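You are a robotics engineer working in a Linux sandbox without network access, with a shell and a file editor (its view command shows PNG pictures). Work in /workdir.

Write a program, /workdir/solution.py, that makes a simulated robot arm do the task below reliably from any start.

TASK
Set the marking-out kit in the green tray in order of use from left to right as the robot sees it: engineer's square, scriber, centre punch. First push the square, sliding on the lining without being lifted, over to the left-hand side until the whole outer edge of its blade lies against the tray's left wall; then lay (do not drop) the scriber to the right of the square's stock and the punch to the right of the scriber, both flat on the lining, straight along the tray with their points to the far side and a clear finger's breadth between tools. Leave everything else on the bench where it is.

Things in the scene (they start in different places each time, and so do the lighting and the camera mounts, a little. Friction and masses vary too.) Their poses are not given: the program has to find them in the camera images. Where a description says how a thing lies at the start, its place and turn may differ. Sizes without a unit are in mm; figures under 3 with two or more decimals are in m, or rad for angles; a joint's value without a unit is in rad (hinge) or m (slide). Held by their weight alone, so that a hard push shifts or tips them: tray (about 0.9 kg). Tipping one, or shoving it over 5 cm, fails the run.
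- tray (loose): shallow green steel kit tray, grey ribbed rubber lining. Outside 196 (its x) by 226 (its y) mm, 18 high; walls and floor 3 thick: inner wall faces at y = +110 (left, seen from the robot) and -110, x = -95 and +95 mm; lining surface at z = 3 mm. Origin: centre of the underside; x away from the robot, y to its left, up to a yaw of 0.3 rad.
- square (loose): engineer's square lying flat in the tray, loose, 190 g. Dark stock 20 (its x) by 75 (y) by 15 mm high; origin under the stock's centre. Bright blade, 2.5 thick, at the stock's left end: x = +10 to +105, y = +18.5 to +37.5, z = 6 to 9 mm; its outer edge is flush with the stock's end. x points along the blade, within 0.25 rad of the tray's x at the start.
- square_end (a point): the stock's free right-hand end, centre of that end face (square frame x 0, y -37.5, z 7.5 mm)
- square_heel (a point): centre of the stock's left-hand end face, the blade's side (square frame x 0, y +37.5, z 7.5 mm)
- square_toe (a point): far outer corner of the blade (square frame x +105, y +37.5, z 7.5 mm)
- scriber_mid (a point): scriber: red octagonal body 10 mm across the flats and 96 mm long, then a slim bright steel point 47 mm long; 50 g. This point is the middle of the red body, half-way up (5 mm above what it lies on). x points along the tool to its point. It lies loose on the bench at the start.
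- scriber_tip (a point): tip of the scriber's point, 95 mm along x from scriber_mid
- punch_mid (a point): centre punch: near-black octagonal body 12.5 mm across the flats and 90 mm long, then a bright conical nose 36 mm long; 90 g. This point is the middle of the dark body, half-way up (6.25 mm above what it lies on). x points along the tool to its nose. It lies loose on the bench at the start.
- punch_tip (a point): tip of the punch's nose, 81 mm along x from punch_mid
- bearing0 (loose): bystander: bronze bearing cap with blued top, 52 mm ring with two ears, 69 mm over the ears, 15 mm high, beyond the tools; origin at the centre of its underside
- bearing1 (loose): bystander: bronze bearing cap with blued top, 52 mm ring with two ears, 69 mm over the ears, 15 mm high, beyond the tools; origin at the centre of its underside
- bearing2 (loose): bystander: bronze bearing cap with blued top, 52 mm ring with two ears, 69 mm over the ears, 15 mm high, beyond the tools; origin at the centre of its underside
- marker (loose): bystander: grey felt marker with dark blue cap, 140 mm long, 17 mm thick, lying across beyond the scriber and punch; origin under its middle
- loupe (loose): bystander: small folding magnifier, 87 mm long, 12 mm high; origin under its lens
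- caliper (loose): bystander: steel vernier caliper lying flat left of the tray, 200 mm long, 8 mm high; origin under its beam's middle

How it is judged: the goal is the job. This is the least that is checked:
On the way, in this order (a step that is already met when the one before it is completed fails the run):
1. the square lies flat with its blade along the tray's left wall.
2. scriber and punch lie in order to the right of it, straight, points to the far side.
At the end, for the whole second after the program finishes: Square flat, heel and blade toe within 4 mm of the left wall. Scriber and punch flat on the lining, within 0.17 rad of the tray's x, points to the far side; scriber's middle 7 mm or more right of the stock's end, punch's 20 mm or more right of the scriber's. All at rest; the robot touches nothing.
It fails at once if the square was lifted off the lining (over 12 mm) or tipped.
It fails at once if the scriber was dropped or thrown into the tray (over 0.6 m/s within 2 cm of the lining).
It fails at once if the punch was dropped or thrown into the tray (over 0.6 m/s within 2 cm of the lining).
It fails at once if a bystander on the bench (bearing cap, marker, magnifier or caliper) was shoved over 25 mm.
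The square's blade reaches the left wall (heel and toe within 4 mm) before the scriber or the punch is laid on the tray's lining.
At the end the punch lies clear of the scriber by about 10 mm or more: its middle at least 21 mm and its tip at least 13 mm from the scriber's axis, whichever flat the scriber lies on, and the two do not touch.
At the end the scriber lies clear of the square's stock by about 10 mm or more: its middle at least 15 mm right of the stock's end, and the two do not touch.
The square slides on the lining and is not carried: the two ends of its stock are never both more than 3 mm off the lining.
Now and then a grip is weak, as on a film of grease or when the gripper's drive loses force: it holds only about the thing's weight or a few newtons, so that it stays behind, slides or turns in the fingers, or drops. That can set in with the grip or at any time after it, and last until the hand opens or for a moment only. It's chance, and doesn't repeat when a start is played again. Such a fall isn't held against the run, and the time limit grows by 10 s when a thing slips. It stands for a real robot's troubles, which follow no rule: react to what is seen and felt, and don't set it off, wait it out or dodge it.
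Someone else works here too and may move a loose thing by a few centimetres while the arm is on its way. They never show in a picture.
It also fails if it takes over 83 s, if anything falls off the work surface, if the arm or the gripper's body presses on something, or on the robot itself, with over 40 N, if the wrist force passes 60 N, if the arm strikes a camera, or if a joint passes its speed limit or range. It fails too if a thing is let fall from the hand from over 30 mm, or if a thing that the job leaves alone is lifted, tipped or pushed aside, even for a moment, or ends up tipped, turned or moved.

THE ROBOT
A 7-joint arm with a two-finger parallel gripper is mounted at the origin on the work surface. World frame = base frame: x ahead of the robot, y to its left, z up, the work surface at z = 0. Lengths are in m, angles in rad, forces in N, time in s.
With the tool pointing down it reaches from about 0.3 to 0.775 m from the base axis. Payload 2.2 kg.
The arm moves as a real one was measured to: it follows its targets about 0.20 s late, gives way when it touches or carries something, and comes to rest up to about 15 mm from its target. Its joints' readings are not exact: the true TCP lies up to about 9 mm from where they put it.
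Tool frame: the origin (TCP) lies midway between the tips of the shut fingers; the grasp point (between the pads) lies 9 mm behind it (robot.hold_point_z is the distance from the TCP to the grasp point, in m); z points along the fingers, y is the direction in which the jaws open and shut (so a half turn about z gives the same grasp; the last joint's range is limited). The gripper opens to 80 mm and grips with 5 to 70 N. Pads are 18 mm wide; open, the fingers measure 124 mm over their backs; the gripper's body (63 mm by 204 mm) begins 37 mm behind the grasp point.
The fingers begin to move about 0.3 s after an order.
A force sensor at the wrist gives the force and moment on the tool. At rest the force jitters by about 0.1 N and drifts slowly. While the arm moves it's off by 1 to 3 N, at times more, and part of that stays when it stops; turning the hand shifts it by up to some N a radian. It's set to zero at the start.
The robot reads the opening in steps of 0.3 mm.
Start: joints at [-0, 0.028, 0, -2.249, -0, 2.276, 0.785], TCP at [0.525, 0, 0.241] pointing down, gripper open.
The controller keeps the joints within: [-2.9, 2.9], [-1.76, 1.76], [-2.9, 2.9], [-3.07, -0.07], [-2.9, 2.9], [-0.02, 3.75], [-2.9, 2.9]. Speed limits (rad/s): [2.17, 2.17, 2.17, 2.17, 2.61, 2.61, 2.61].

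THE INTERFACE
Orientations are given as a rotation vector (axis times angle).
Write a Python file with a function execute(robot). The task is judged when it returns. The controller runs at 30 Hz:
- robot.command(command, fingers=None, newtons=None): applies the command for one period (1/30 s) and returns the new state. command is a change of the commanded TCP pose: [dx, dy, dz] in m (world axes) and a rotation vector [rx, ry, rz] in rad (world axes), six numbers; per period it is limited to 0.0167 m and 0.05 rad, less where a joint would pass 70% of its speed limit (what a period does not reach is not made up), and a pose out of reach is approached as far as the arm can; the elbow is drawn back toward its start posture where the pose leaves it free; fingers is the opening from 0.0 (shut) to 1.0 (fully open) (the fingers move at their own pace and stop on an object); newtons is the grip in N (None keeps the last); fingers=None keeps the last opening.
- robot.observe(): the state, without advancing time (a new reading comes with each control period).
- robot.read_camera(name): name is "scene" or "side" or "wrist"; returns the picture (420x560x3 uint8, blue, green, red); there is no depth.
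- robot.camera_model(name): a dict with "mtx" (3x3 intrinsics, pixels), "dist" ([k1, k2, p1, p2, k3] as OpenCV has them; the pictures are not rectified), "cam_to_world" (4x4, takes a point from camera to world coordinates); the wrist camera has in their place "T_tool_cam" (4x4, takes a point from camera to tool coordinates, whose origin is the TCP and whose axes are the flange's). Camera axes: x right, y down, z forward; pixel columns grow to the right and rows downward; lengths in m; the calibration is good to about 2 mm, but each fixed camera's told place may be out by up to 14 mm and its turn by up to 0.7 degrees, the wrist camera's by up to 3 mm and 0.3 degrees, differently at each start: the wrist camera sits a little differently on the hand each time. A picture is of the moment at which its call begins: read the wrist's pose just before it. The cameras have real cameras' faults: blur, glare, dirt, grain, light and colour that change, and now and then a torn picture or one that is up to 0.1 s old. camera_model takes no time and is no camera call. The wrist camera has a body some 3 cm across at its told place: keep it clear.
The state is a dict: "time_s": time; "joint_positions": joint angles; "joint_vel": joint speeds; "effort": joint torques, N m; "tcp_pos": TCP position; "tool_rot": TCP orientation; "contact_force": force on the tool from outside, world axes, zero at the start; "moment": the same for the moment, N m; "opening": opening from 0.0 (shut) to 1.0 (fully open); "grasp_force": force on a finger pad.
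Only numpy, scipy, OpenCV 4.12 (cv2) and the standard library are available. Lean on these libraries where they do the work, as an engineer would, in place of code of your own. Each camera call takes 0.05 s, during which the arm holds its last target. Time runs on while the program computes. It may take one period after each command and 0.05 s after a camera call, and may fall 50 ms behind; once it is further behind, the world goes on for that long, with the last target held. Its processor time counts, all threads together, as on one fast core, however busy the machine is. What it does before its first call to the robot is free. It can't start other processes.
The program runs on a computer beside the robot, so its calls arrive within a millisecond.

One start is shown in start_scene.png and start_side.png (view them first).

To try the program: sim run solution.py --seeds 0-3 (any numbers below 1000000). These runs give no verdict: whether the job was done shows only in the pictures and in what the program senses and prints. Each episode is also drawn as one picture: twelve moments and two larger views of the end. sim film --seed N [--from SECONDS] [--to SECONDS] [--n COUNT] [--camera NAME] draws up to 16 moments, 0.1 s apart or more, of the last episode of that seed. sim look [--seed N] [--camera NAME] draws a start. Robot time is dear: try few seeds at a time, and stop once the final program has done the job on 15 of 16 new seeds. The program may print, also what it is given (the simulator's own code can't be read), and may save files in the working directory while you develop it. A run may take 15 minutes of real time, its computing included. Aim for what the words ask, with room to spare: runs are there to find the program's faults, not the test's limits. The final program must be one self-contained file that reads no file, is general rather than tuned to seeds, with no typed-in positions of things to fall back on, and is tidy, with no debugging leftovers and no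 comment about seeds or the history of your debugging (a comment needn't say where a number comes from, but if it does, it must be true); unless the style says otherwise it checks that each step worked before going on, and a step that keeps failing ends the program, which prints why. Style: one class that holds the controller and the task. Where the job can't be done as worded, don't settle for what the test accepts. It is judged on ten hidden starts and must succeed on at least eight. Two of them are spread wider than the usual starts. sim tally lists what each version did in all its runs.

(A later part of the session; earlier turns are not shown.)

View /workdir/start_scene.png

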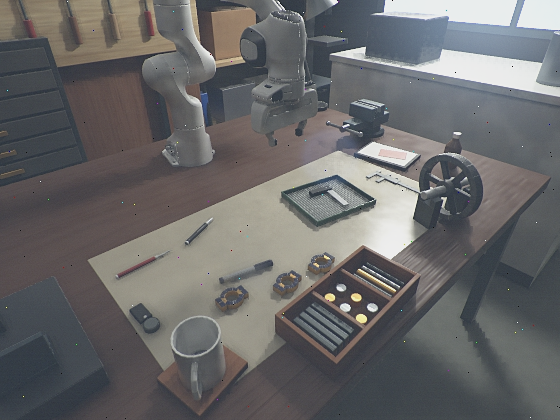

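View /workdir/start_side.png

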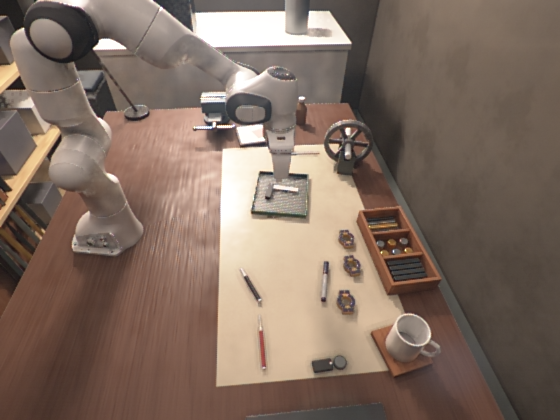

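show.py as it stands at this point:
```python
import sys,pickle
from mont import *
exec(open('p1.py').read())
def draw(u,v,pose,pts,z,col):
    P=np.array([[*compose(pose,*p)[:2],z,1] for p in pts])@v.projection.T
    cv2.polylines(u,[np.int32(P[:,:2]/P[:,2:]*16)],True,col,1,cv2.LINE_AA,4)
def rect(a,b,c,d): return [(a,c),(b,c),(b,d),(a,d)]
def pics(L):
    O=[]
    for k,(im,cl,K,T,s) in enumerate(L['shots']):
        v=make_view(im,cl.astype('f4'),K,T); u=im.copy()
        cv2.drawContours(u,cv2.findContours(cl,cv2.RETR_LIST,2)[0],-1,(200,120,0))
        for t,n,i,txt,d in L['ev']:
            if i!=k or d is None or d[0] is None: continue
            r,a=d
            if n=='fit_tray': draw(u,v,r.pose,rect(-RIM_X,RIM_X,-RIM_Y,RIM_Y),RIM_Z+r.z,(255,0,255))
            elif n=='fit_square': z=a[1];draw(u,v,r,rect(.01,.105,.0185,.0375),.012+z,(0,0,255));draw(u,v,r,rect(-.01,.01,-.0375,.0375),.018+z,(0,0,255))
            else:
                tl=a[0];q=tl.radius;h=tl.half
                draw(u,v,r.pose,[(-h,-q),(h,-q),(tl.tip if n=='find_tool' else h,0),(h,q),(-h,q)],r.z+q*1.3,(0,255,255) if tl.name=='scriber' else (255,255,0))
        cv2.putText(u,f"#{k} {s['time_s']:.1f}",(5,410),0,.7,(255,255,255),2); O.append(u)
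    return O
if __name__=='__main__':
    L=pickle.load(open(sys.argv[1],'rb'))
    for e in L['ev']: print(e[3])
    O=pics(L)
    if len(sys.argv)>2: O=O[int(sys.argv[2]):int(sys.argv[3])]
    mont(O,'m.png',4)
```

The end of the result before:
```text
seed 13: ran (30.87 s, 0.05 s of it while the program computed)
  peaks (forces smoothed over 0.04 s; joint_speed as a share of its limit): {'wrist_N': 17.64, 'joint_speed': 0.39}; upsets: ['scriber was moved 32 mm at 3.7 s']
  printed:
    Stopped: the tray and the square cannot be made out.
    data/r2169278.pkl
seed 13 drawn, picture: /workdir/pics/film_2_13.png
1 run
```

```bash
cd /workdir; python3 show.py data/r2169278.pkl; cat > tr.py <<'E'
import sys,pickle,numpy as np
S=np.array(pickle.load(open(sys.argv[1],'rb'))['steps']);a,b,k=map(float,sys.argv[2:5])
np.set_printoptions(suppress=True,linewidth=200,precision=1,floatmode='fixed')
for r in S[(S[:,0]>a)&(S[:,0]<b)][::int(k)]:
    print(f'{r[0]:.2f}',r[[1,2,3,6]]*1e3,'err',(r[7:13]-r[1:7])*1e3,'trim',r[13:16]*1e3,'F',r[19:22],f'{r[22]*1e3:.1f} {r[23]:.0f}')
E
python3 tr.py data/r2169278.pkl 3 20 3
```

View /workdir/m.png

```text
  1.43 #0 fit_tray  -> {pose=[0.5448, 0.0744, -0.149] z=0.0059 seen=40 matched=40}
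  2.83 #1 fit_tray  -> {pose=[0.5404, 0.0802, -0.1344] z=0.0080 seen=33 matched=31}
  2.83 #1 fit_square  -> [0.5113, 0.0209, -0.3913]
  4.28 #2 fit_square  -> [0.5072, 0.0232, -0.3758]
  7.00 #2 creep  -> True
  7.00 #2 touch_down  -> 0.0072
 13.07 #2 creep  -> True
 13.53 #2 push_square  -> None
 15.67 #3 fit_tray  -> {pose=[0.5408, 0.0804, -0.1315] z=0.0078 seen=34 matched=31}
 15.67 #3 fit_square  -> [0.5252, 0.1368, 0.0456]
 15.67 #3 wall_gaps  -> [0.0192, 0.0007]
 17.68 #4 fit_square  -> [0.5231, 0.1409, 0.0486]
 20.63 #4 creep  -> True
 20.63 #4 touch_down  -> 0.0077
 23.97 #4 creep  -> False
 24.43 #4 push_square  -> None
 26.57 #5 fit_tray  -> {pose=[0.5411, 0.0804, -0.1342] z=0.0080 seen=34 matched=31}
 26.57 #5 fit_square  -> None
 26.72 #6 fit_tray  -> {pose=[0.541, 0.0803, -0.1339] z=0.0081 seen=34 matched=32}
 26.72 #6 fit_square  -> None
 27.83 #7 fit_tray  -> {pose=[0.5415, 0.077, -0.1425] z=0.0054 seen=40 matched=38}
 27.83 #7 fit_square  -> None
 27.98 #8 fit_tray  -> {pose=[0.541, 0.0772, -0.1392] z=0.0052 seen=40 matched=40}
 27.98 #8 fit_square  -> None
 29.27 #9 fit_tray  -> {pose=[0.544, 0.0794, -0.1436] z=0.0101 seen=29 matched=29}
 29.27 #9 fit_square  -> None
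 29.42 #10 fit_tray  -> {pose=[0.5442, 0.0794, -0.1422] z=0.0102 seen=30 matched=30}
 29.42 #10 fit_square  -> None
3.02 [ 544.0  101.8  195.7 -156.5] err [ 0.9  3.5  4.5 -1.9 -1.0  6.1] trim [-1.2 -2.0  5.4] F [0.0 0.5 0.2] 0.3 0
3.12 [ 542.7   90.5  179.6 -184.6] err [ 2.4 13.9 20.6 -2.1 -1.9 32.2] trim [-1.4 -2.0  5.4] F [-0.1  1.0  0.8] 0.3 0
3.22 [ 540.8   72.3  153.7 -229.8] err [ 3.9 27.7 43.3 -2.4 -6.4 65.3] trim [-1.6 -1.8  5.3] F [0.7 1.3 2.1] 0.3 0
3.32 [ 538.7   52.8  125.8 -278.2] err [  4.0  35.9  59.3  -3.8 -12.2  86.1] trim [-1.5 -1.7  5.1] F [-0.4  1.7  1.4] 0.3 0
3.42 [ 536.6   33.4   98.1 -326.5] err [  2.9  37.0  65.1  -7.0 -13.7  96.1] trim [-1.1 -1.5  4.7] F [-0.8  0.6 -0.3] 0.3 0
3.52 [ 534.8   16.8   74.5 -367.7] err [  1.1  31.7  60.8 -11.9 -10.4  95.1] trim [-0.4 -1.1  4.0] F [-0.6  1.8 -0.2] 0.3 0
3.62 [ 533.9    8.6   62.8 -388.1] err [ -1.3  18.6  43.7 -16.5  -4.9  74.2] trim [0.7 0.3 2.5] F [ 0.1  0.3 -0.7] 0.3 0
3.72 [ 533.8    7.3   61.0 -391.3] err [ -3.7   3.8  21.0 -16.6   1.7  42.3] trim [1.9 2.0 0.2] F [-0.4 -0.1 -1.7] 0.3 0
3.82 [ 533.8    7.3   61.0 -391.3] err [ -6.0  -4.1   4.5 -14.5   6.7  20.9] trim [ 3.5  3.1 -0.2] F [-0.4 -0.2 -0.9] 0.3 0
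3.92 [ 533.8    7.3   61.0 -391.3] err [ -6.6  -5.0  -2.6 -12.2   7.9  10.7] trim [5.2 4.3 1.0] F [-0.2  0.1 -0.8] 0.3 0
4.02 [ 533.8    7.3   61.0 -391.3] err [-4.7 -2.6 -3.0 -8.8  5.1  5.3] trim [6.3 4.9 1.8] F [-0.0  0.3 -0.5] 0.3 0
4.12 [ 533.8    7.3   61.0 -391.3] err [-1.5  0.1 -1.0 -5.6 -1.1  2.7] trim [6.4 4.6 1.8] F [ 0.4  0.5 -0.1] 0.3 0
4.22 [ 533.8    7.3   61.0 -391.3] err [ 1.0  1.6  0.6 -3.6 -5.7  1.4] trim [6.0 4.1 1.6] F [ 0.3  1.0 -0.1] 0.3 0
4.37 [ 533.8    7.3   60.9 -391.3] err [ 1.8  1.9  1.1 -2.7 -7.3  0.2] trim [5.4 3.6 1.3] F [0.1 0.5 0.1] 0.3 0
4.47 [ 533.5    7.5   59.0 -390.3] err [ 2.1  1.4  3.1 -2.6 -7.3 -1.4] trim [4.9 3.2 1.0] F [0.3 0.3 0.1] 0.3 0
4.57 [ 532.5    8.1   51.5 -386.4] err [ 3.0  0.5 10.5 -2.3 -7.2 -6.1] trim [4.5 2.9 0.8] F [0.4 0.6 0.5] 0.3 0
4.67 [ 531.1    9.1   40.4 -380.6] err [  3.7  -0.6  20.1  -1.5  -4.4 -12.4] trim [4.2 2.7 0.6] F [0.3 0.5 0.4] 0.3 0
4.77 [ 530.1    9.8   32.9 -376.8] err [  2.9  -0.8  22.4  -0.5   0.9 -15.9] trim [ 4.2  2.4 -0.2] F [0.3 0.5 0.6] 0.3 0
4.87 [ 529.9    9.9   31.0 -375.8] err [  1.4  -0.0  15.8   0.3   3.6 -15.6] trim [ 4.1  2.2 -2.1] F [ 0.1  1.0 -0.1] 0.3 0
4.97 [ 529.9   10.0   31.0 -375.8] err [ -0.5   0.7   6.9   0.7   5.7 -14.4] trim [ 4.3  2.0 -3.4] F [ 0.1  0.6 -0.2] 0.3 0
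5.07 [ 529.9   10.0   31.0 -375.8] err [ -1.8   1.1   0.6   1.0   6.7 -14.0] trim [ 4.9  1.7 -3.1] F [-0.1  0.5 -0.5] 0.3 0
5.17 [ 529.9   10.0   31.0 -375.8] err [ -2.3   1.1  -2.5   1.4   6.2 -14.2] trim [ 5.5  1.5 -2.2] F [ 0.5  0.7 -0.0] 0.3 0
5.27 [ 529.9   10.0   31.0 -375.8] err [ -2.0   1.0  -2.8   1.9   4.6 -14.6] trim [ 6.0  1.2 -1.6] F [0.0 0.8 0.1] 0.3 0
5.37 [ 529.9   10.0   31.0 -375.8] err [ -0.9   0.9  -2.2   2.4   2.5 -15.0] trim [ 6.1  1.0 -1.1] F [0.2 0.4 0.2] 0.3 0
5.47 [ 529.9   10.0   31.0 -375.8] err [  0.2   0.8  -1.6   2.7   0.6 -14.0] trim [ 6.0  0.8 -0.7] F [0.3 0.8 0.1] 0.3 0
5.57 [ 529.9   10.0   31.0 -375.8] err [  0.7   0.8  -1.3   3.0  -0.4 -11.9] trim [ 5.8  0.6 -0.4] F [0.4 0.5 0.2] 0.3 0
5.67 [ 529.9   10.0   31.0 -375.8] err [ 0.8  0.7 -1.2  3.2 -0.6 -9.6] trim [ 5.6  0.5 -0.1] F [ 0.3  0.6 -0.1] 0.3 0
5.77 [ 529.9   10.0   29.7 -375.8] err [ 0.8  0.6  0.0  3.2 -0.6 -7.6] trim [ 5.4  0.3 -0.1] F [0.4 0.6 0.0] 0.3 0
5.87 [ 529.9   10.0   27.2 -375.8] err [ 0.8  0.5  2.5  3.2 -0.6 -6.0] trim [ 5.2  0.2 -0.1] F [0.4 0.8 0.1] 0.3 0
5.97 [ 529.9   10.0   24.7 -375.8] err [ 0.8  0.5  5.0  3.2 -0.5 -4.7] trim [ 5.0  0.1 -0.1] F [0.4 0.8 0.3] 0.3 0
6.07 [ 529.9   10.0   22.2 -375.8] err [ 0.7  0.5  7.0  3.2 -0.3 -3.7] trim [ 4.8 -0.0 -0.1] F [0.5 0.5 0.4] 0.3 0
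6.17 [ 529.9   10.0   19.7 -375.8] err [ 0.4  0.4  7.9  3.1 -0.3 -3.1] trim [ 4.7 -0.1 -0.1] F [0.5 1.0 0.4] 0.3 0
6.27 [ 529.9   10.0   17.2 -375.8] err [-0.1  0.4  8.1  2.9 -0.1 -2.6] trim [ 4.8 -0.2 -0.1] F [0.5 0.8 0.4] 0.3 0
6.37 [ 529.9   10.0   14.7 -375.8] err [-0.7  0.3  7.9  2.7  0.2 -2.3] trim [ 5.0 -0.3 -0.1] F [0.5 0.4 0.2] 0.3 0
6.47 [ 529.9   10.0   12.2 -375.8] err [-1.4  0.2  7.7  2.4  0.5 -2.1] trim [ 5.4 -0.4 -0.1] F [0.4 0.6 0.1] 0.3 0
6.57 [ 529.9   10.0    9.7 -375.8] err [-1.8  0.2  7.6  2.2  0.6 -1.9] trim [ 5.8 -0.4 -0.1] F [ 0.7  0.6 -0.0] 0.3 0
6.67 [ 529.9   10.0    7.2 -375.8] err [-1.8  0.1  7.8  2.0  0.5 -1.8] trim [ 6.3 -0.4 -0.1] F [ 0.3  0.5 -0.3] 0.3 0
6.77 [ 529.9   10.0    4.7 -375.8] err [-1.4  0.1  8.0  1.9  0.3 -1.7] trim [ 6.6 -0.4 -0.1] F [0.1 0.6 0.1] 0.3 0
6.87 [ 529.9   10.0    2.2 -375.8] err [-1.0  0.1  8.2  1.7  0.2 -1.6] trim [ 6.8 -0.5 -0.1] F [0.2 0.3 0.0] 0.3 0
6.97 [ 529.9   10.0   -0.3 -375.8] err [-0.6  0.0  8.2  1.5  0.1 -1.5] trim [ 6.9 -0.5 -0.1] F [ 0.0  0.4 -0.0] 0.3 0
7.07 [ 529.9   10.0    9.7 -375.8] err [-0.2  0.0 -2.4  1.5 -0.4 -1.5] trim [ 6.9 -0.5 -0.1] F [-3.2  0.2  6.3] 0.3 3
7.17 [ 529.9   10.0    9.7 -375.8] err [ 0.2  0.1 -2.2  1.5 -1.1 -1.5] trim [ 6.9 -0.5 -0.1] F [0.2 0.7 0.2] 0.3 0
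7.27 [ 529.9   10.0    9.7 -375.8] err [ 1.3  0.1 -1.5  1.6 -3.3 -1.5] trim [ 6.5 -0.5 -0.1] F [0.3 0.5 0.2] 0.3 0
7.37 [ 529.9   10.0    9.7 -375.8] err [ 2.2  0.1 -1.1  1.6 -4.8 -1.4] trim [ 5.9 -0.6  0.2] F [0.4 0.6 0.2] 0.3 0
7.47 [ 529.9   10.0    9.7 -375.8] err [ 2.3  0.1 -1.0  1.6 -5.1 -1.4] trim [ 5.3 -0.6  0.4] F [0.2 0.5 0.1] 0.3 0
7.57 [ 529.9   10.0    9.7 -375.8] err [ 2.3  0.1 -1.0  1.6 -5.0 -1.3] trim [ 4.8 -0.6  0.6] F [0.2 0.6 0.1] 0.3 0
7.67 [ 529.9   10.0    9.7 -375.8] err [ 2.3  0.1 -1.0  1.6 -5.0 -1.3] trim [ 4.2 -0.6  0.9] F [0.3 0.5 0.2] 0.3 0
7.77 [ 529.9   10.0    9.7 -375.8] err [ 2.3  0.1 -1.0  1.6 -5.1 -1.3] trim [ 3.6 -0.7  1.1] F [ 0.3  0.6 -0.1] 0.3 0
7.87 [ 529.9   10.0    9.7 -375.8] err [ 2.3  0.1 -1.0  1.6 -5.1 -1.3] trim [ 3.1 -0.7  1.4] F [0.3 0.7 0.2] 0.3 0
7.97 [ 529.9   10.0    9.7 -375.8] err [ 2.3  0.1 -1.0  1.6 -5.1 -1.3] trim [ 2.5 -0.7  1.6] F [0.4 0.6 0.1] 0.3 0
8.07 [ 529.9   10.0    9.7 -375.8] err [ 2.3  0.1 -1.0  1.6 -5.1 -1.3] trim [ 1.9 -0.7  1.9] F [ 0.3  0.5 -0.1] 0.3 0
8.17 [ 529.8   10.0    9.7 -375.8] err [ 2.4  0.0 -1.0  1.6 -5.0 -1.2] trim [ 1.4 -0.8  2.1] F [0.4 0.6 0.1] 0.3 0
8.27 [ 528.9   10.9    9.7 -375.8] err [ 3.3 -0.8 -1.0  1.6 -5.1 -1.2] trim [ 0.8 -0.8  2.4] F [0.4 0.5 0.3] 0.3 0
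8.37 [ 526.9   13.3    9.7 -375.8] err [ 5.3 -3.2 -1.0  1.6 -5.0 -1.2] trim [ 0.2 -0.8  2.6] F [ 0.3  0.6 -0.0] 0.3 0
8.47 [ 525.8   17.1    9.7 -374.5] err [ 6.4 -6.4 -1.0  2.1 -4.9 -1.7] trim [-0.6 -0.8  2.8] F [ 0.5  0.5 -0.0] 0.3 0
8.57 [ 526.4   21.7    9.7 -366.5] err [ 5.1 -9.2 -1.4  3.5 -3.8 -7.1] trim [-1.8 -0.5  3.2] F [0.5 0.5 0.2] 0.3 0
8.67 [ 527.2   26.5    9.7 -350.3] err [  3.4 -11.1  -1.8   4.7  -2.2 -17.1] trim [-3.0 -0.2  3.7] F [0.8 0.3 0.0] 0.3 0
8.77 [ 527.9   31.5    9.7 -331.3] err [  2.1 -11.5  -2.0   4.6  -1.4 -25.0] trim [-3.8  0.3  4.2] F [0.4 0.1 0.1] 0.3 0
8.87 [ 528.5   36.4    9.7 -312.2] err [  1.2 -10.9  -2.1   3.9  -1.3 -29.6] trim [-4.4  0.5  4.7] F [-0.1  0.0  0.2] 0.3 0
8.97 [ 529.2   41.3    9.7 -293.2] err [  0.2 -10.3  -2.1   2.7  -1.3 -33.3] trim [-4.7  0.5  5.2] F [-0.5  0.1 -0.1] 0.3 0
9.07 [ 529.9   46.3    9.7 -274.1] err [ -0.8  -9.8  -2.1   1.7  -1.3 -37.0] trim [-4.8  0.5  5.7] F [ 0.2 -0.3  0.1] 0.3 0
9.17 [ 530.5   51.2    9.7 -255.1] err [ -1.8  -9.5  -2.0   0.9  -1.5 -41.1] trim [-4.6  0.4  6.2] F [ 0.4  0.1 -0.2] 0.3 0
9.27 [ 531.2   56.1    9.7 -236.0] err [ -2.8  -9.3  -1.9   0.4  -1.7 -44.5] trim [-4.2  0.2  6.7] F [ 0.2 -0.0 -0.6] 0.3 0
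9.37 [ 531.9   61.1    9.7 -217.0] err [ -3.9  -9.3  -1.7   0.4  -1.9 -45.4] trim [-3.5  0.1  7.1] F [-0.1  0.3 -0.8] 0.3 0
9.47 [ 532.5   66.0    9.7 -197.9] err [ -5.0  -9.6  -1.3   0.5  -1.6 -44.7] trim [-2.5  0.1  7.4] F [ 0.4  0.1 -0.2] 0.3 0
9.57 [ 533.2   70.9    9.7 -178.9] err [ -5.6  -9.9  -0.6   0.7  -0.9 -43.6] trim [-1.4  0.1  7.5] F [ 0.1  0.0 -0.4] 0.3 0
9.67 [ 533.9   75.8    9.7 -159.9] err [ -5.5 -10.2   0.3   0.7  -0.3 -42.4] trim [-0.4  0.2  7.4] F [ 0.2  0.1 -0.4] 0.3 0
9.77 [ 534.5   80.8    9.7 -143.7] err [ -4.9 -10.4   1.5   0.8  -0.3 -38.5] trim [0.4 0.3 6.9] F [0.2 0.1 0.1] 0.3 0
9.87 [ 535.2   85.7    9.7 -135.7] err [ -4.2 -10.4   2.8   0.8  -0.5 -27.7] trim [1.1 0.4 6.2] F [ 0.3 -0.1 -0.1] 0.3 0
9.97 [ 535.9   90.6    9.7 -134.4] err [ -3.7 -10.5   4.0   0.8  -0.9 -14.7] trim [1.6 0.6 5.1] F [ 0.2 -0.2 -0.0] 0.3 0
10.07 [ 536.5   95.6    9.7 -134.4] err [ -3.4 -10.6   5.1   0.7  -1.2  -5.6] trim [2.1 0.7 3.8] F [-0.0  0.3 -0.2] 0.3 0
10.17 [ 537.2  100.5    9.7 -134.4] err [ -3.4 -10.6   6.0   0.6  -1.3   3.1] trim [2.6 0.9 2.3] F [0.4 0.2 0.1] 0.3 0
10.27 [ 537.9  105.4    9.7 -134.4] err [ -3.2 -10.6   6.4   0.7  -1.9  11.9] trim [3.1 1.1 0.7] F [0.1 0.0 0.9] 0.3 0
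10.37 [ 538.5  110.4    9.7 -134.4] err [ -2.9 -10.6   6.0   0.7  -2.0  20.5] trim [ 3.5  1.2 -0.8] F [ 0.2 -0.4  0.9] 0.3 0
10.47 [ 539.2  115.3    9.7 -134.4] err [ -2.3 -11.0   5.4   0.9  -2.4  24.7] trim [ 3.7  1.4 -2.0] F [-0.2 -0.7  3.1] 0.3 1
10.57 [ 539.9  120.2    9.7 -134.4] err [ -1.5 -11.4   5.4   0.9  -2.8  23.2] trim [ 3.7  1.8 -3.3] F [-0.3 -0.8  3.8] 0.3 2
10.67 [ 540.5  125.2    9.7 -134.4] err [ -0.8 -11.5   5.4   1.0  -3.3  19.3] trim [ 3.5  2.2 -4.7] F [-0.2 -1.1  4.0] 0.3 2
10.77 [ 541.2  130.1    9.7 -134.4] err [ -0.2 -11.2   5.3   1.1  -3.8  15.1] trim [ 3.2  2.5 -6.0] F [ 0.0 -1.0  4.2] 0.3 2
10.87 [ 541.9  135.0    9.7 -134.4] err [  0.1 -10.7   5.3   1.1  -4.3  11.4] trim [ 2.8  2.7 -7.3] F [-0.1 -1.4  5.6] 0.3 3
10.97 [ 542.5  139.8    9.7 -134.4] err [  0.4 -10.4   5.3   0.8  -4.6   8.4] trim [ 2.4  2.8 -8.6] F [-0.1 -1.2  6.2] 0.3 3
11.07 [ 543.0  143.4    9.7 -134.4] err [ 0.7 -9.1  5.3  0.1 -4.8  6.0] trim [ 1.9  2.9 -9.9] F [-0.3 -1.4  7.1] 0.3 3
11.17 [ 543.2  144.8    9.7 -134.4] err [ 1.3 -6.1  5.3 -0.4 -5.1  4.3] trim [  1.4   3.2 -11.2] F [-0.0 -1.8  7.6] 0.3 4
11.27 [ 543.2  145.0    9.7 -134.4] err [ 1.8 -3.0  5.3 -1.0 -5.3  3.4] trim [  0.9   3.5 -12.4] F [-0.0 -1.7  9.2] 0.3 4
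11.37 [ 543.4  146.1    9.7 -134.4] err [ 2.0 -2.7  5.2 -1.6 -5.4  2.7] trim [  0.5   3.5 -13.7] F [-0.3 -1.9  9.9] 0.3 5
11.47 [ 543.6  147.6    9.7 -134.4] err [ 1.9 -3.8  5.2 -2.0 -4.9  1.9] trim [ -0.1   3.5 -15.0] F [-0.8 -2.1 10.7] 0.3 5
11.57 [ 543.8  149.1    9.7 -134.4] err [ 1.8 -5.1  5.2 -2.2 -4.5  1.2] trim [ -0.6   3.5 -16.3] F [-1.0 -2.4 11.0] 0.3 6
11.67 [ 544.0  150.6    9.7 -134.4] err [ 1.7 -5.9  5.2 -2.2 -4.6  0.9] trim [ -1.0   3.5 -17.5] F [-0.6 -2.8 11.7] 0.3 6
11.77 [ 544.2  152.1    9.7 -134.4] err [ 1.8 -6.2  5.1 -2.0 -5.1  0.9] trim [ -1.5   3.5 -18.8] F [-0.6 -2.7 12.6] 0.3 6
11.87 [ 544.4  153.6    9.7 -134.4] err [ 1.9 -6.4  5.1 -1.9 -5.5  1.0] trim [ -2.1   3.6 -20.0] F [-0.5 -2.8 13.4] 0.3 7
11.97 [ 544.6  155.0    9.7 -134.4] err [ 2.0 -6.6  5.1 -1.8 -5.7  1.2] trim [ -2.6   3.6 -21.3] F [-0.4 -3.3 14.0] 0.3 7
12.07 [ 544.8  156.5    9.7 -134.4] err [ 2.0 -6.8  5.1 -1.8 -5.8  1.4] trim [ -3.2   3.6 -22.5] F [-0.5 -3.4 14.7] 0.3 7
12.17 [ 545.0  158.0    9.7 -134.4] err [ 2.0 -7.0  5.0 -1.8 -5.9  1.4] trim [ -3.7   3.6 -23.8] F [-0.4 -3.3 15.6] 0.3 8
12.27 [ 545.2  159.5    9.7 -134.4] err [ 2.0 -7.3  5.0 -1.8 -5.8  1.5] trim [ -4.3   3.6 -25.0] F [-0.6 -3.7 16.2] 0.3 8
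12.37 [ 545.4  161.0    9.7 -134.4] err [ 2.0 -7.6  5.0 -1.8 -5.8  1.5] trim [ -4.8   3.6 -25.0] F [-0.6 -3.6 17.0] 0.3 8
12.47 [ 545.6  162.5    9.7 -134.4] err [ 2.0 -7.9  5.0 -1.9 -5.6  1.5] trim [ -5.4   3.7 -25.0] F [-0.4 -3.5 17.1] 0.3 8
12.57 [ 545.8  164.0    9.7 -134.4] err [ 1.9 -8.1  5.0 -2.0 -5.2  1.5] trim [ -5.9   3.7 -25.0] F [-0.3 -3.8 16.5] 0.3 8
12.67 [ 546.0  165.4    9.7 -134.4] err [ 1.8 -8.3  5.0 -2.2 -4.7  1.6] trim [ -6.4   3.7 -25.0] F [ 0.1 -4.1 16.9] 0.3 8
12.77 [ 546.2  166.9    9.7 -134.4] err [ 1.6 -8.6  5.0 -2.5 -4.0  1.3] trim [ -6.9   3.7 -25.0] F [ 0.0 -4.0 16.7] 0.3 8
12.87 [ 546.4  168.4    9.7 -134.4] err [ 1.3 -9.1  5.0 -2.7 -3.2  0.9] trim [ -7.2   3.8 -25.0] F [ 0.2 -4.2 17.3] 0.3 9
12.97 [ 546.6  169.9    9.7 -134.4] err [ 1.0 -9.6  5.0 -3.0 -2.4  0.4] trim [ -7.5   3.8 -25.0] F [-0.1 -4.2 17.2] 0.3 9
13.07 [ 546.8  171.4    9.7 -134.4] err [  0.7 -10.1   5.0  -3.2  -1.7  -0.1] trim [ -7.8   3.8 -25.0] F [-0.0 -4.7 17.3] 0.3 9
13.17 [ 547.6  161.1    9.7 -134.4] err [-0.2  1.2  5.0 -3.0 -1.1 -0.6] trim [ -8.0   6.8 -25.0] F [-0.2 -3.7 17.1] 0.3 9
13.27 [ 548.3  159.5    9.7 -134.4] err [-0.9  2.8  5.0 -2.1 -0.8 -2.7] trim [ -8.1   9.1 -25.0] F [-1.0 -2.6 17.4] 0.3 9
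13.37 [ 549.3  157.1    9.7 -134.4] err [-1.9  5.1  5.0 -1.7 -0.6 -3.8] trim [ -8.0   7.1 -25.0] F [-0.7 -2.7 17.4] 0.3 9
13.47 [ 549.8  156.1    9.7 -134.4] err [-2.3  6.1  5.0 -1.4 -0.5 -4.8] trim [ -7.7   6.5 -25.0] F [-1.1 -1.6 17.2] 0.3 9
13.57 [ 549.8  156.0    9.8 -134.4] err [-2.4  6.2  4.9 -1.0 -0.3 -5.8] trim [ -7.2   5.4 -25.0] F [-1.2 -1.2 17.3] 0.3 9
13.67 [ 549.8  156.0   14.6 -134.4] err [-2.4  6.2  0.1 -0.8 -0.3 -6.3] trim [ -6.6   3.6 -25.0] F [-1.2 -0.8 17.3] 0.3 9
13.77 [ 549.8  156.0   33.1 -134.4] err [ -2.3   6.1 -18.4  -0.9   0.5  -6.7] trim [ -6.0   2.2 -25.0] F [-0.8  0.0 14.8] 0.3 7
13.87 [ 549.6  155.1   62.9 -134.4] err [ -2.0   6.8 -47.7  -2.2   4.4  -7.2] trim [ -5.5   0.7 -25.0] F [1.3 1.2 4.5] 0.3 2
13.97 [ 548.4  149.9   94.7 -134.4] err [ -2.3  10.5 -77.5  -6.7  17.5  -8.8] trim [ -4.6  -0.2 -24.6] F [-0.3  0.6 -1.5] 0.3 0
14.07 [ 546.0  139.4  126.3 -134.4] err [  1.2  17.8 -97.1 -10.8  26.6 -10.0] trim [ -3.8  -0.4 -23.4] F [-0.7  0.9 -1.6] 0.3 0
14.17 [ 543.3  127.1  157.8 -134.4] err [   9.4   24.4 -102.9  -12.0   25.2   -9.3] trim [ -5.1  -0.6 -21.8] F [ 0.4  2.1 -1.8] 0.3 0
14.27 [ 540.9  116.6  184.6 -134.4] err [ 16.8  25.1 -95.2 -11.0  18.5  -8.4] trim [ -8.5  -0.9 -19.7] F [ 0.7  1.1 -1.0] 0.3 0
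14.37 [ 539.7  111.4  197.9 -134.4] err [ 18.6  17.2 -71.6  -9.5  11.9  -8.1] trim [-12.5  -1.4 -14.4] F [2.0 0.2 0.5] 0.3 0
14.47 [ 539.5  110.6  200.0 -134.4] err [ 14.5   6.1 -41.6  -7.3   5.5  -7.9] trim [-15.7  -1.3  -6.2] F [ 0.8 -0.9  1.1] 0.3 0
14.57 [ 539.5  110.6  200.0 -134.4] err [  7.0  -0.8 -19.7  -4.9   0.7  -6.6] trim [-17.0  -0.8  -2.8] F [ 0.9 -0.5  1.2] 0.3 0
14.67 [ 539.5  110.6  200.0 -134.4] err [-0.6 -2.5 -7.9 -3.5 -1.3 -4.0] trim [-16.3  -0.1  -1.9] F [-0.0  0.2  0.9] 0.3 0
14.77 [ 539.5  110.6  200.0 -134.4] err [-5.7 -3.2 -3.6 -3.0 -1.4 -2.3] trim [-14.6   0.7  -1.2] F [-0.1  0.4  0.8] 0.3 0
14.87 [ 539.5  110.6  200.0 -134.4] err [-7.9 -3.4 -3.5 -2.8  0.2 -1.3] trim [-12.5   1.6  -0.3] F [-0.2  0.2  0.1] 0.3 0
14.97 [ 539.5  110.6  200.0 -134.4] err [-8.3 -3.3 -3.9 -2.4  1.2 -0.8] trim [-10.5   2.4   0.8] F [0.3 0.3 0.1] 0.3 0
15.07 [ 539.5  110.6  200.0 -134.4] err [-8.3 -3.1 -3.9 -1.8  1.3 -0.5] trim [-8.5  3.1  1.7] F [ 0.2  0.3 -0.1] 0.3 0
15.17 [ 539.5  110.6  200.0 -134.4] err [-8.4 -2.7 -3.9 -1.4  1.4 -0.3] trim [-6.4  3.8  2.6] F [ 0.1  0.4 -0.1] 0.3 0
15.27 [ 539.5  110.6  200.0 -134.4] err [-8.1 -2.4 -3.6 -1.0  0.7 -0.1] trim [-4.4  4.3  3.5] F [ 0.2  0.4 -0.1] 0.3 0
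15.37 [ 539.5  110.6  200.0 -134.4] err [-7.2 -1.9 -2.5 -0.5 -1.0  0.2] trim [-2.7  4.8  4.1] F [0.3 0.4 0.0] 0.3 0
15.47 [ 539.5  110.6  200.0 -134.4] err [-6.0 -1.5 -0.9 -0.1 -2.3  0.3] trim [-1.3  5.1  4.2] F [0.4 0.1 0.0] 0.3 0
15.57 [ 539.5  110.6  200.0 -134.4] err [-4.8 -1.2  0.8  0.2 -3.1  0.3] trim [-0.2  5.4  3.9] F [ 0.1  0.0 -0.1] 0.3 0
15.67 [ 539.5  110.6  200.0 -134.4] err [-3.9 -0.9  2.1  0.4 -3.5  0.3] trim [0.7 5.6 3.3] F [ 0.3  0.1 -0.0] 0.3 0
15.82 [ 539.7  110.9  197.9 -131.7] err [-3.1 -1.0  5.0  0.5 -3.4 -2.5] trim [1.5 5.8 2.5] F [0.3 0.2 0.1] 0.3 0
15.92 [ 540.8  113.2  184.4 -114.2] err [ -3.9  -3.1  17.9   0.4  -2.6 -19.3] trim [2.2 5.9 2.2] F [0.2 0.3 0.3] 0.3 0
16.02 [543.2 117.8 157.1 -78.9] err [ -6.7  -7.1  41.5  -0.7   3.7 -47.0] trim [2.8 6.0 2.2] F [0.5 0.4 1.6] 0.3 0
16.12 [545.9 123.2 125.1 -37.5] err [ -9.3 -10.1  62.3  -1.0   9.5 -67.3] trim [4.0 6.0 2.1] F [ 0.2 -0.0  2.7] 0.3 0
16.22 [548.6 128.5  93.6   3.2] err [ -9.5 -10.5  72.3   1.4   8.0 -76.1] trim [5.0 6.0 1.8] F [ 0.2 -0.4  1.1] 0.3 0
16.32 [550.6 132.4  70.2  33.4] err [ -9.8  -8.7  65.4   4.9   7.9 -70.4] trim [6.2 5.8 1.0] F [-0.0  0.6 -0.1] 0.3 0
16.42 [551.3 133.9  61.5  44.7] err [ -9.3  -4.9  41.7   7.8  12.2 -48.8] trim [ 7.9  5.7 -1.3] F [-0.8  0.5 -1.5] 0.3 0
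16.52 [551.4 134.0  60.8  45.6] err [ -7.6  -1.3  15.6   9.4  17.8 -27.3] trim [ 9.7  5.6 -3.2] F [-0.3  1.1 -1.8] 0.3 0
16.62 [551.4 134.0  60.8  45.6] err [ -4.5   0.7  -0.5  10.3  20.0 -15.6] trim [10.6  5.5 -2.2] F [ 0.0  0.4 -1.8] 0.3 0
16.72 [551.4 134.0  60.8  45.6] err [-0.6  1.8 -6.4 11.6 17.6 -9.3] trim [10.5  4.9 -0.1] F [ 0.5  0.2 -0.9] 0.3 0
16.82 [551.4 134.0  60.8  45.6] err [ 2.8  2.7 -5.6 12.9 12.5 -5.8] trim [9.6 4.2 1.2] F [ 0.1 -0.1  0.2] 0.3 0
16.92 [551.4 134.0  60.8  45.6] err [ 5.4  3.5 -3.7 14.1  7.3 -4.3] trim [8.1 3.3 1.9] F [ 0.8 -0.1  0.5] 0.3 0
17.02 [551.4 134.0  60.8  45.6] err [ 6.2  4.0 -3.2 14.1  5.3 -3.6] trim [6.5 2.3 2.7] F [ 0.3 -0.2  0.1] 0.3 0
17.12 [551.4 134.0  60.8  45.6] err [ 6.2  3.9 -3.2 12.7  4.9 -3.0] trim [5.0 1.3 3.5] F [ 0.3 -0.1 -0.1] 0.3 0
17.22 [551.4 134.0  60.8  45.6] err [ 6.3  3.6 -3.1 10.8  4.4 -2.4] trim [3.4 0.5 4.2] F [0.2 0.2 0.2] 0.3 0
17.32 [551.4 134.0  60.8  45.6] err [ 6.6  3.2 -2.7  8.5  3.1 -1.1] trim [ 1.8 -0.3  4.9] F [ 0.1  0.2 -0.1] 0.3 0
17.42 [551.4 134.0  60.8  45.6] err [ 6.9  2.7 -2.1  6.3  1.7  0.4] trim [ 0.1 -0.9  5.4] F [0.3 0.2 0.2] 0.3 0
17.52 [551.4 134.0  60.8  45.6] err [ 6.3  2.0 -1.6  4.3  1.3  1.6] trim [-1.5 -1.4  5.7] F [ 0.3  0.0 -0.1] 0.3 0
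17.62 [551.4 134.0  60.8  45.6] err [ 5.1  1.4 -1.2  2.7  1.4  2.4] trim [-2.6 -1.7  6.0] F [ 0.5  0.0 -0.0] 0.3 0
17.77 [551.4 134.0  60.8  45.6] err [ 2.9  0.7 -0.5  1.3  1.1  3.2] trim [-3.4 -1.9  6.1] F [ 0.3 -0.2 -0.1] 0.3 0
17.87 [551.2 134.3  58.9  45.8] err [1.9 0.1 1.7 0.8 1.0 3.3] trim [-3.9 -2.0  6.2] F [-0.1 -0.0  0.2] 0.3 0
17.97 [550.7 135.3  51.4  46.5] err [ 1.6 -1.1  9.2  0.5  0.4  2.8] trim [-4.0 -2.0  6.2] F [0.1 0.2 0.4] 0.3 0
18.07 [549.9 136.8  40.3  47.7] err [ 1.1 -2.6 19.1  0.5 -0.9  2.4] trim [-3.9 -2.0  6.2] F [ 0.7 -0.0  0.5] 0.3 0
18.17 [549.4 137.8  32.8  48.4] err [-0.8 -3.3 23.5  0.7 -2.6  3.3] trim [-3.3 -1.8  5.2] F [ 0.6 -0.3  0.6] 0.3 0
18.27 [549.3 138.1  30.9  48.6] err [-3.1 -2.7 19.2  0.7 -2.9  5.7] trim [-2.2 -1.4  2.2] F [ 0.3 -0.1 -0.1] 0.3 0
18.37 [549.3 138.1  30.8  48.6] err [-4.8 -1.9 12.0  0.2 -1.5  7.9] trim [-1.0 -0.9 -0.5] F [ 0.0  0.4 -0.2] 0.3 0
18.47 [549.3 138.1  30.8  48.6] err [-6.3 -1.8  5.7 -0.6  0.1  9.0] trim [ 0.6 -0.5 -1.5] F [ 0.4 -0.0 -0.3] 0.3 0
18.57 [549.3 138.1  30.8  48.6] err [-7.1 -2.0  1.7 -1.1  1.0  9.1] trim [ 2.5  0.0 -1.5] F [-0.0  0.0 -0.4] 0.3 0
18.67 [549.3 138.1  30.8  48.6] err [-6.7 -2.3  0.0 -1.4  1.2  8.7] trim [ 4.1  0.6 -1.4] F [ 0.3 -0.2 -0.4] 0.3 0
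18.77 [549.3 138.1  30.8  48.6] err [-5.0 -2.1  0.2 -1.1 -1.0  8.4] trim [ 5.2  1.1 -1.5] F [ 0.1 -0.1 -0.1] 0.3 0
18.87 [549.3 138.1  30.8  48.6] err [-2.8 -1.6  0.9 -0.4 -4.4  8.3] trim [ 5.8  1.5 -1.8] F [ 0.4 -0.0  0.2] 0.3 0
18.97 [549.3 138.1  30.8  48.6] err [-1.1 -1.1  1.3  0.2 -6.9  8.4] trim [ 5.9  1.7 -2.1] F [ 0.4 -0.2 -0.1] 0.3 0
19.07 [549.3 138.1  30.8  48.6] err [-0.1 -0.7  1.2  0.3 -7.9  8.1] trim [ 5.9  1.9 -2.4] F [ 0.3 -0.1  0.2] 0.3 0
19.17 [549.3 138.1  30.8  48.6] err [ 0.3 -0.4  0.6  0.3 -7.9  7.0] trim [ 5.8  1.9 -2.5] F [0.0 0.2 0.0] 0.3 0
19.27 [549.3 138.1  30.8  48.6] err [ 0.5 -0.2  0.0  0.2 -7.5  5.7] trim [ 5.6  2.0 -2.5] F [ 0.2 -0.1  0.1] 0.3 0
19.37 [549.3 138.1  30.8  48.6] err [ 0.7 -0.1 -0.4  0.1 -7.2  4.5] trim [ 5.5  2.0 -2.4] F [ 0.2  0.2 -0.1] 0.3 0
19.47 [549.3 138.1  30.2  48.6] err [ 0.8 -0.0 -0.0  0.1 -7.1  3.5] trim [ 5.3  2.0 -2.3] F [ 0.1  0.1 -0.1] 0.3 0
19.57 [549.3 138.1  27.9  48.6] err [ 0.9  0.0  2.2  0.1 -7.1  2.7] trim [ 5.0  2.0 -2.3] F [0.2 0.1 0.1] 0.3 0
19.67 [549.3 138.1  25.4  48.6] err [ 0.7 -0.0  4.1 -0.1 -6.3  2.1] trim [ 4.9  2.0 -2.3] F [0.3 0.1 0.2] 0.3 0
19.77 [549.3 138.1  22.9  48.6] err [ 0.3 -0.1  5.0 -0.7 -4.1  1.6] trim [ 4.8  2.0 -2.3] F [0.2 0.2 0.1] 0.3 0
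19.87 [549.3 138.1  20.4  48.6] err [-0.3 -0.3  5.3 -1.4 -1.0  1.3] trim [ 5.0  2.1 -2.3] F [0.1 0.1 0.1] 0.3 0
19.97 [549.3 138.1  17.9  48.6] err [-0.8 -0.4  5.3 -2.2  2.3  1.0] trim [ 5.2  2.2 -2.3] F [0.5 0.4 0.2] 0.3 0
```

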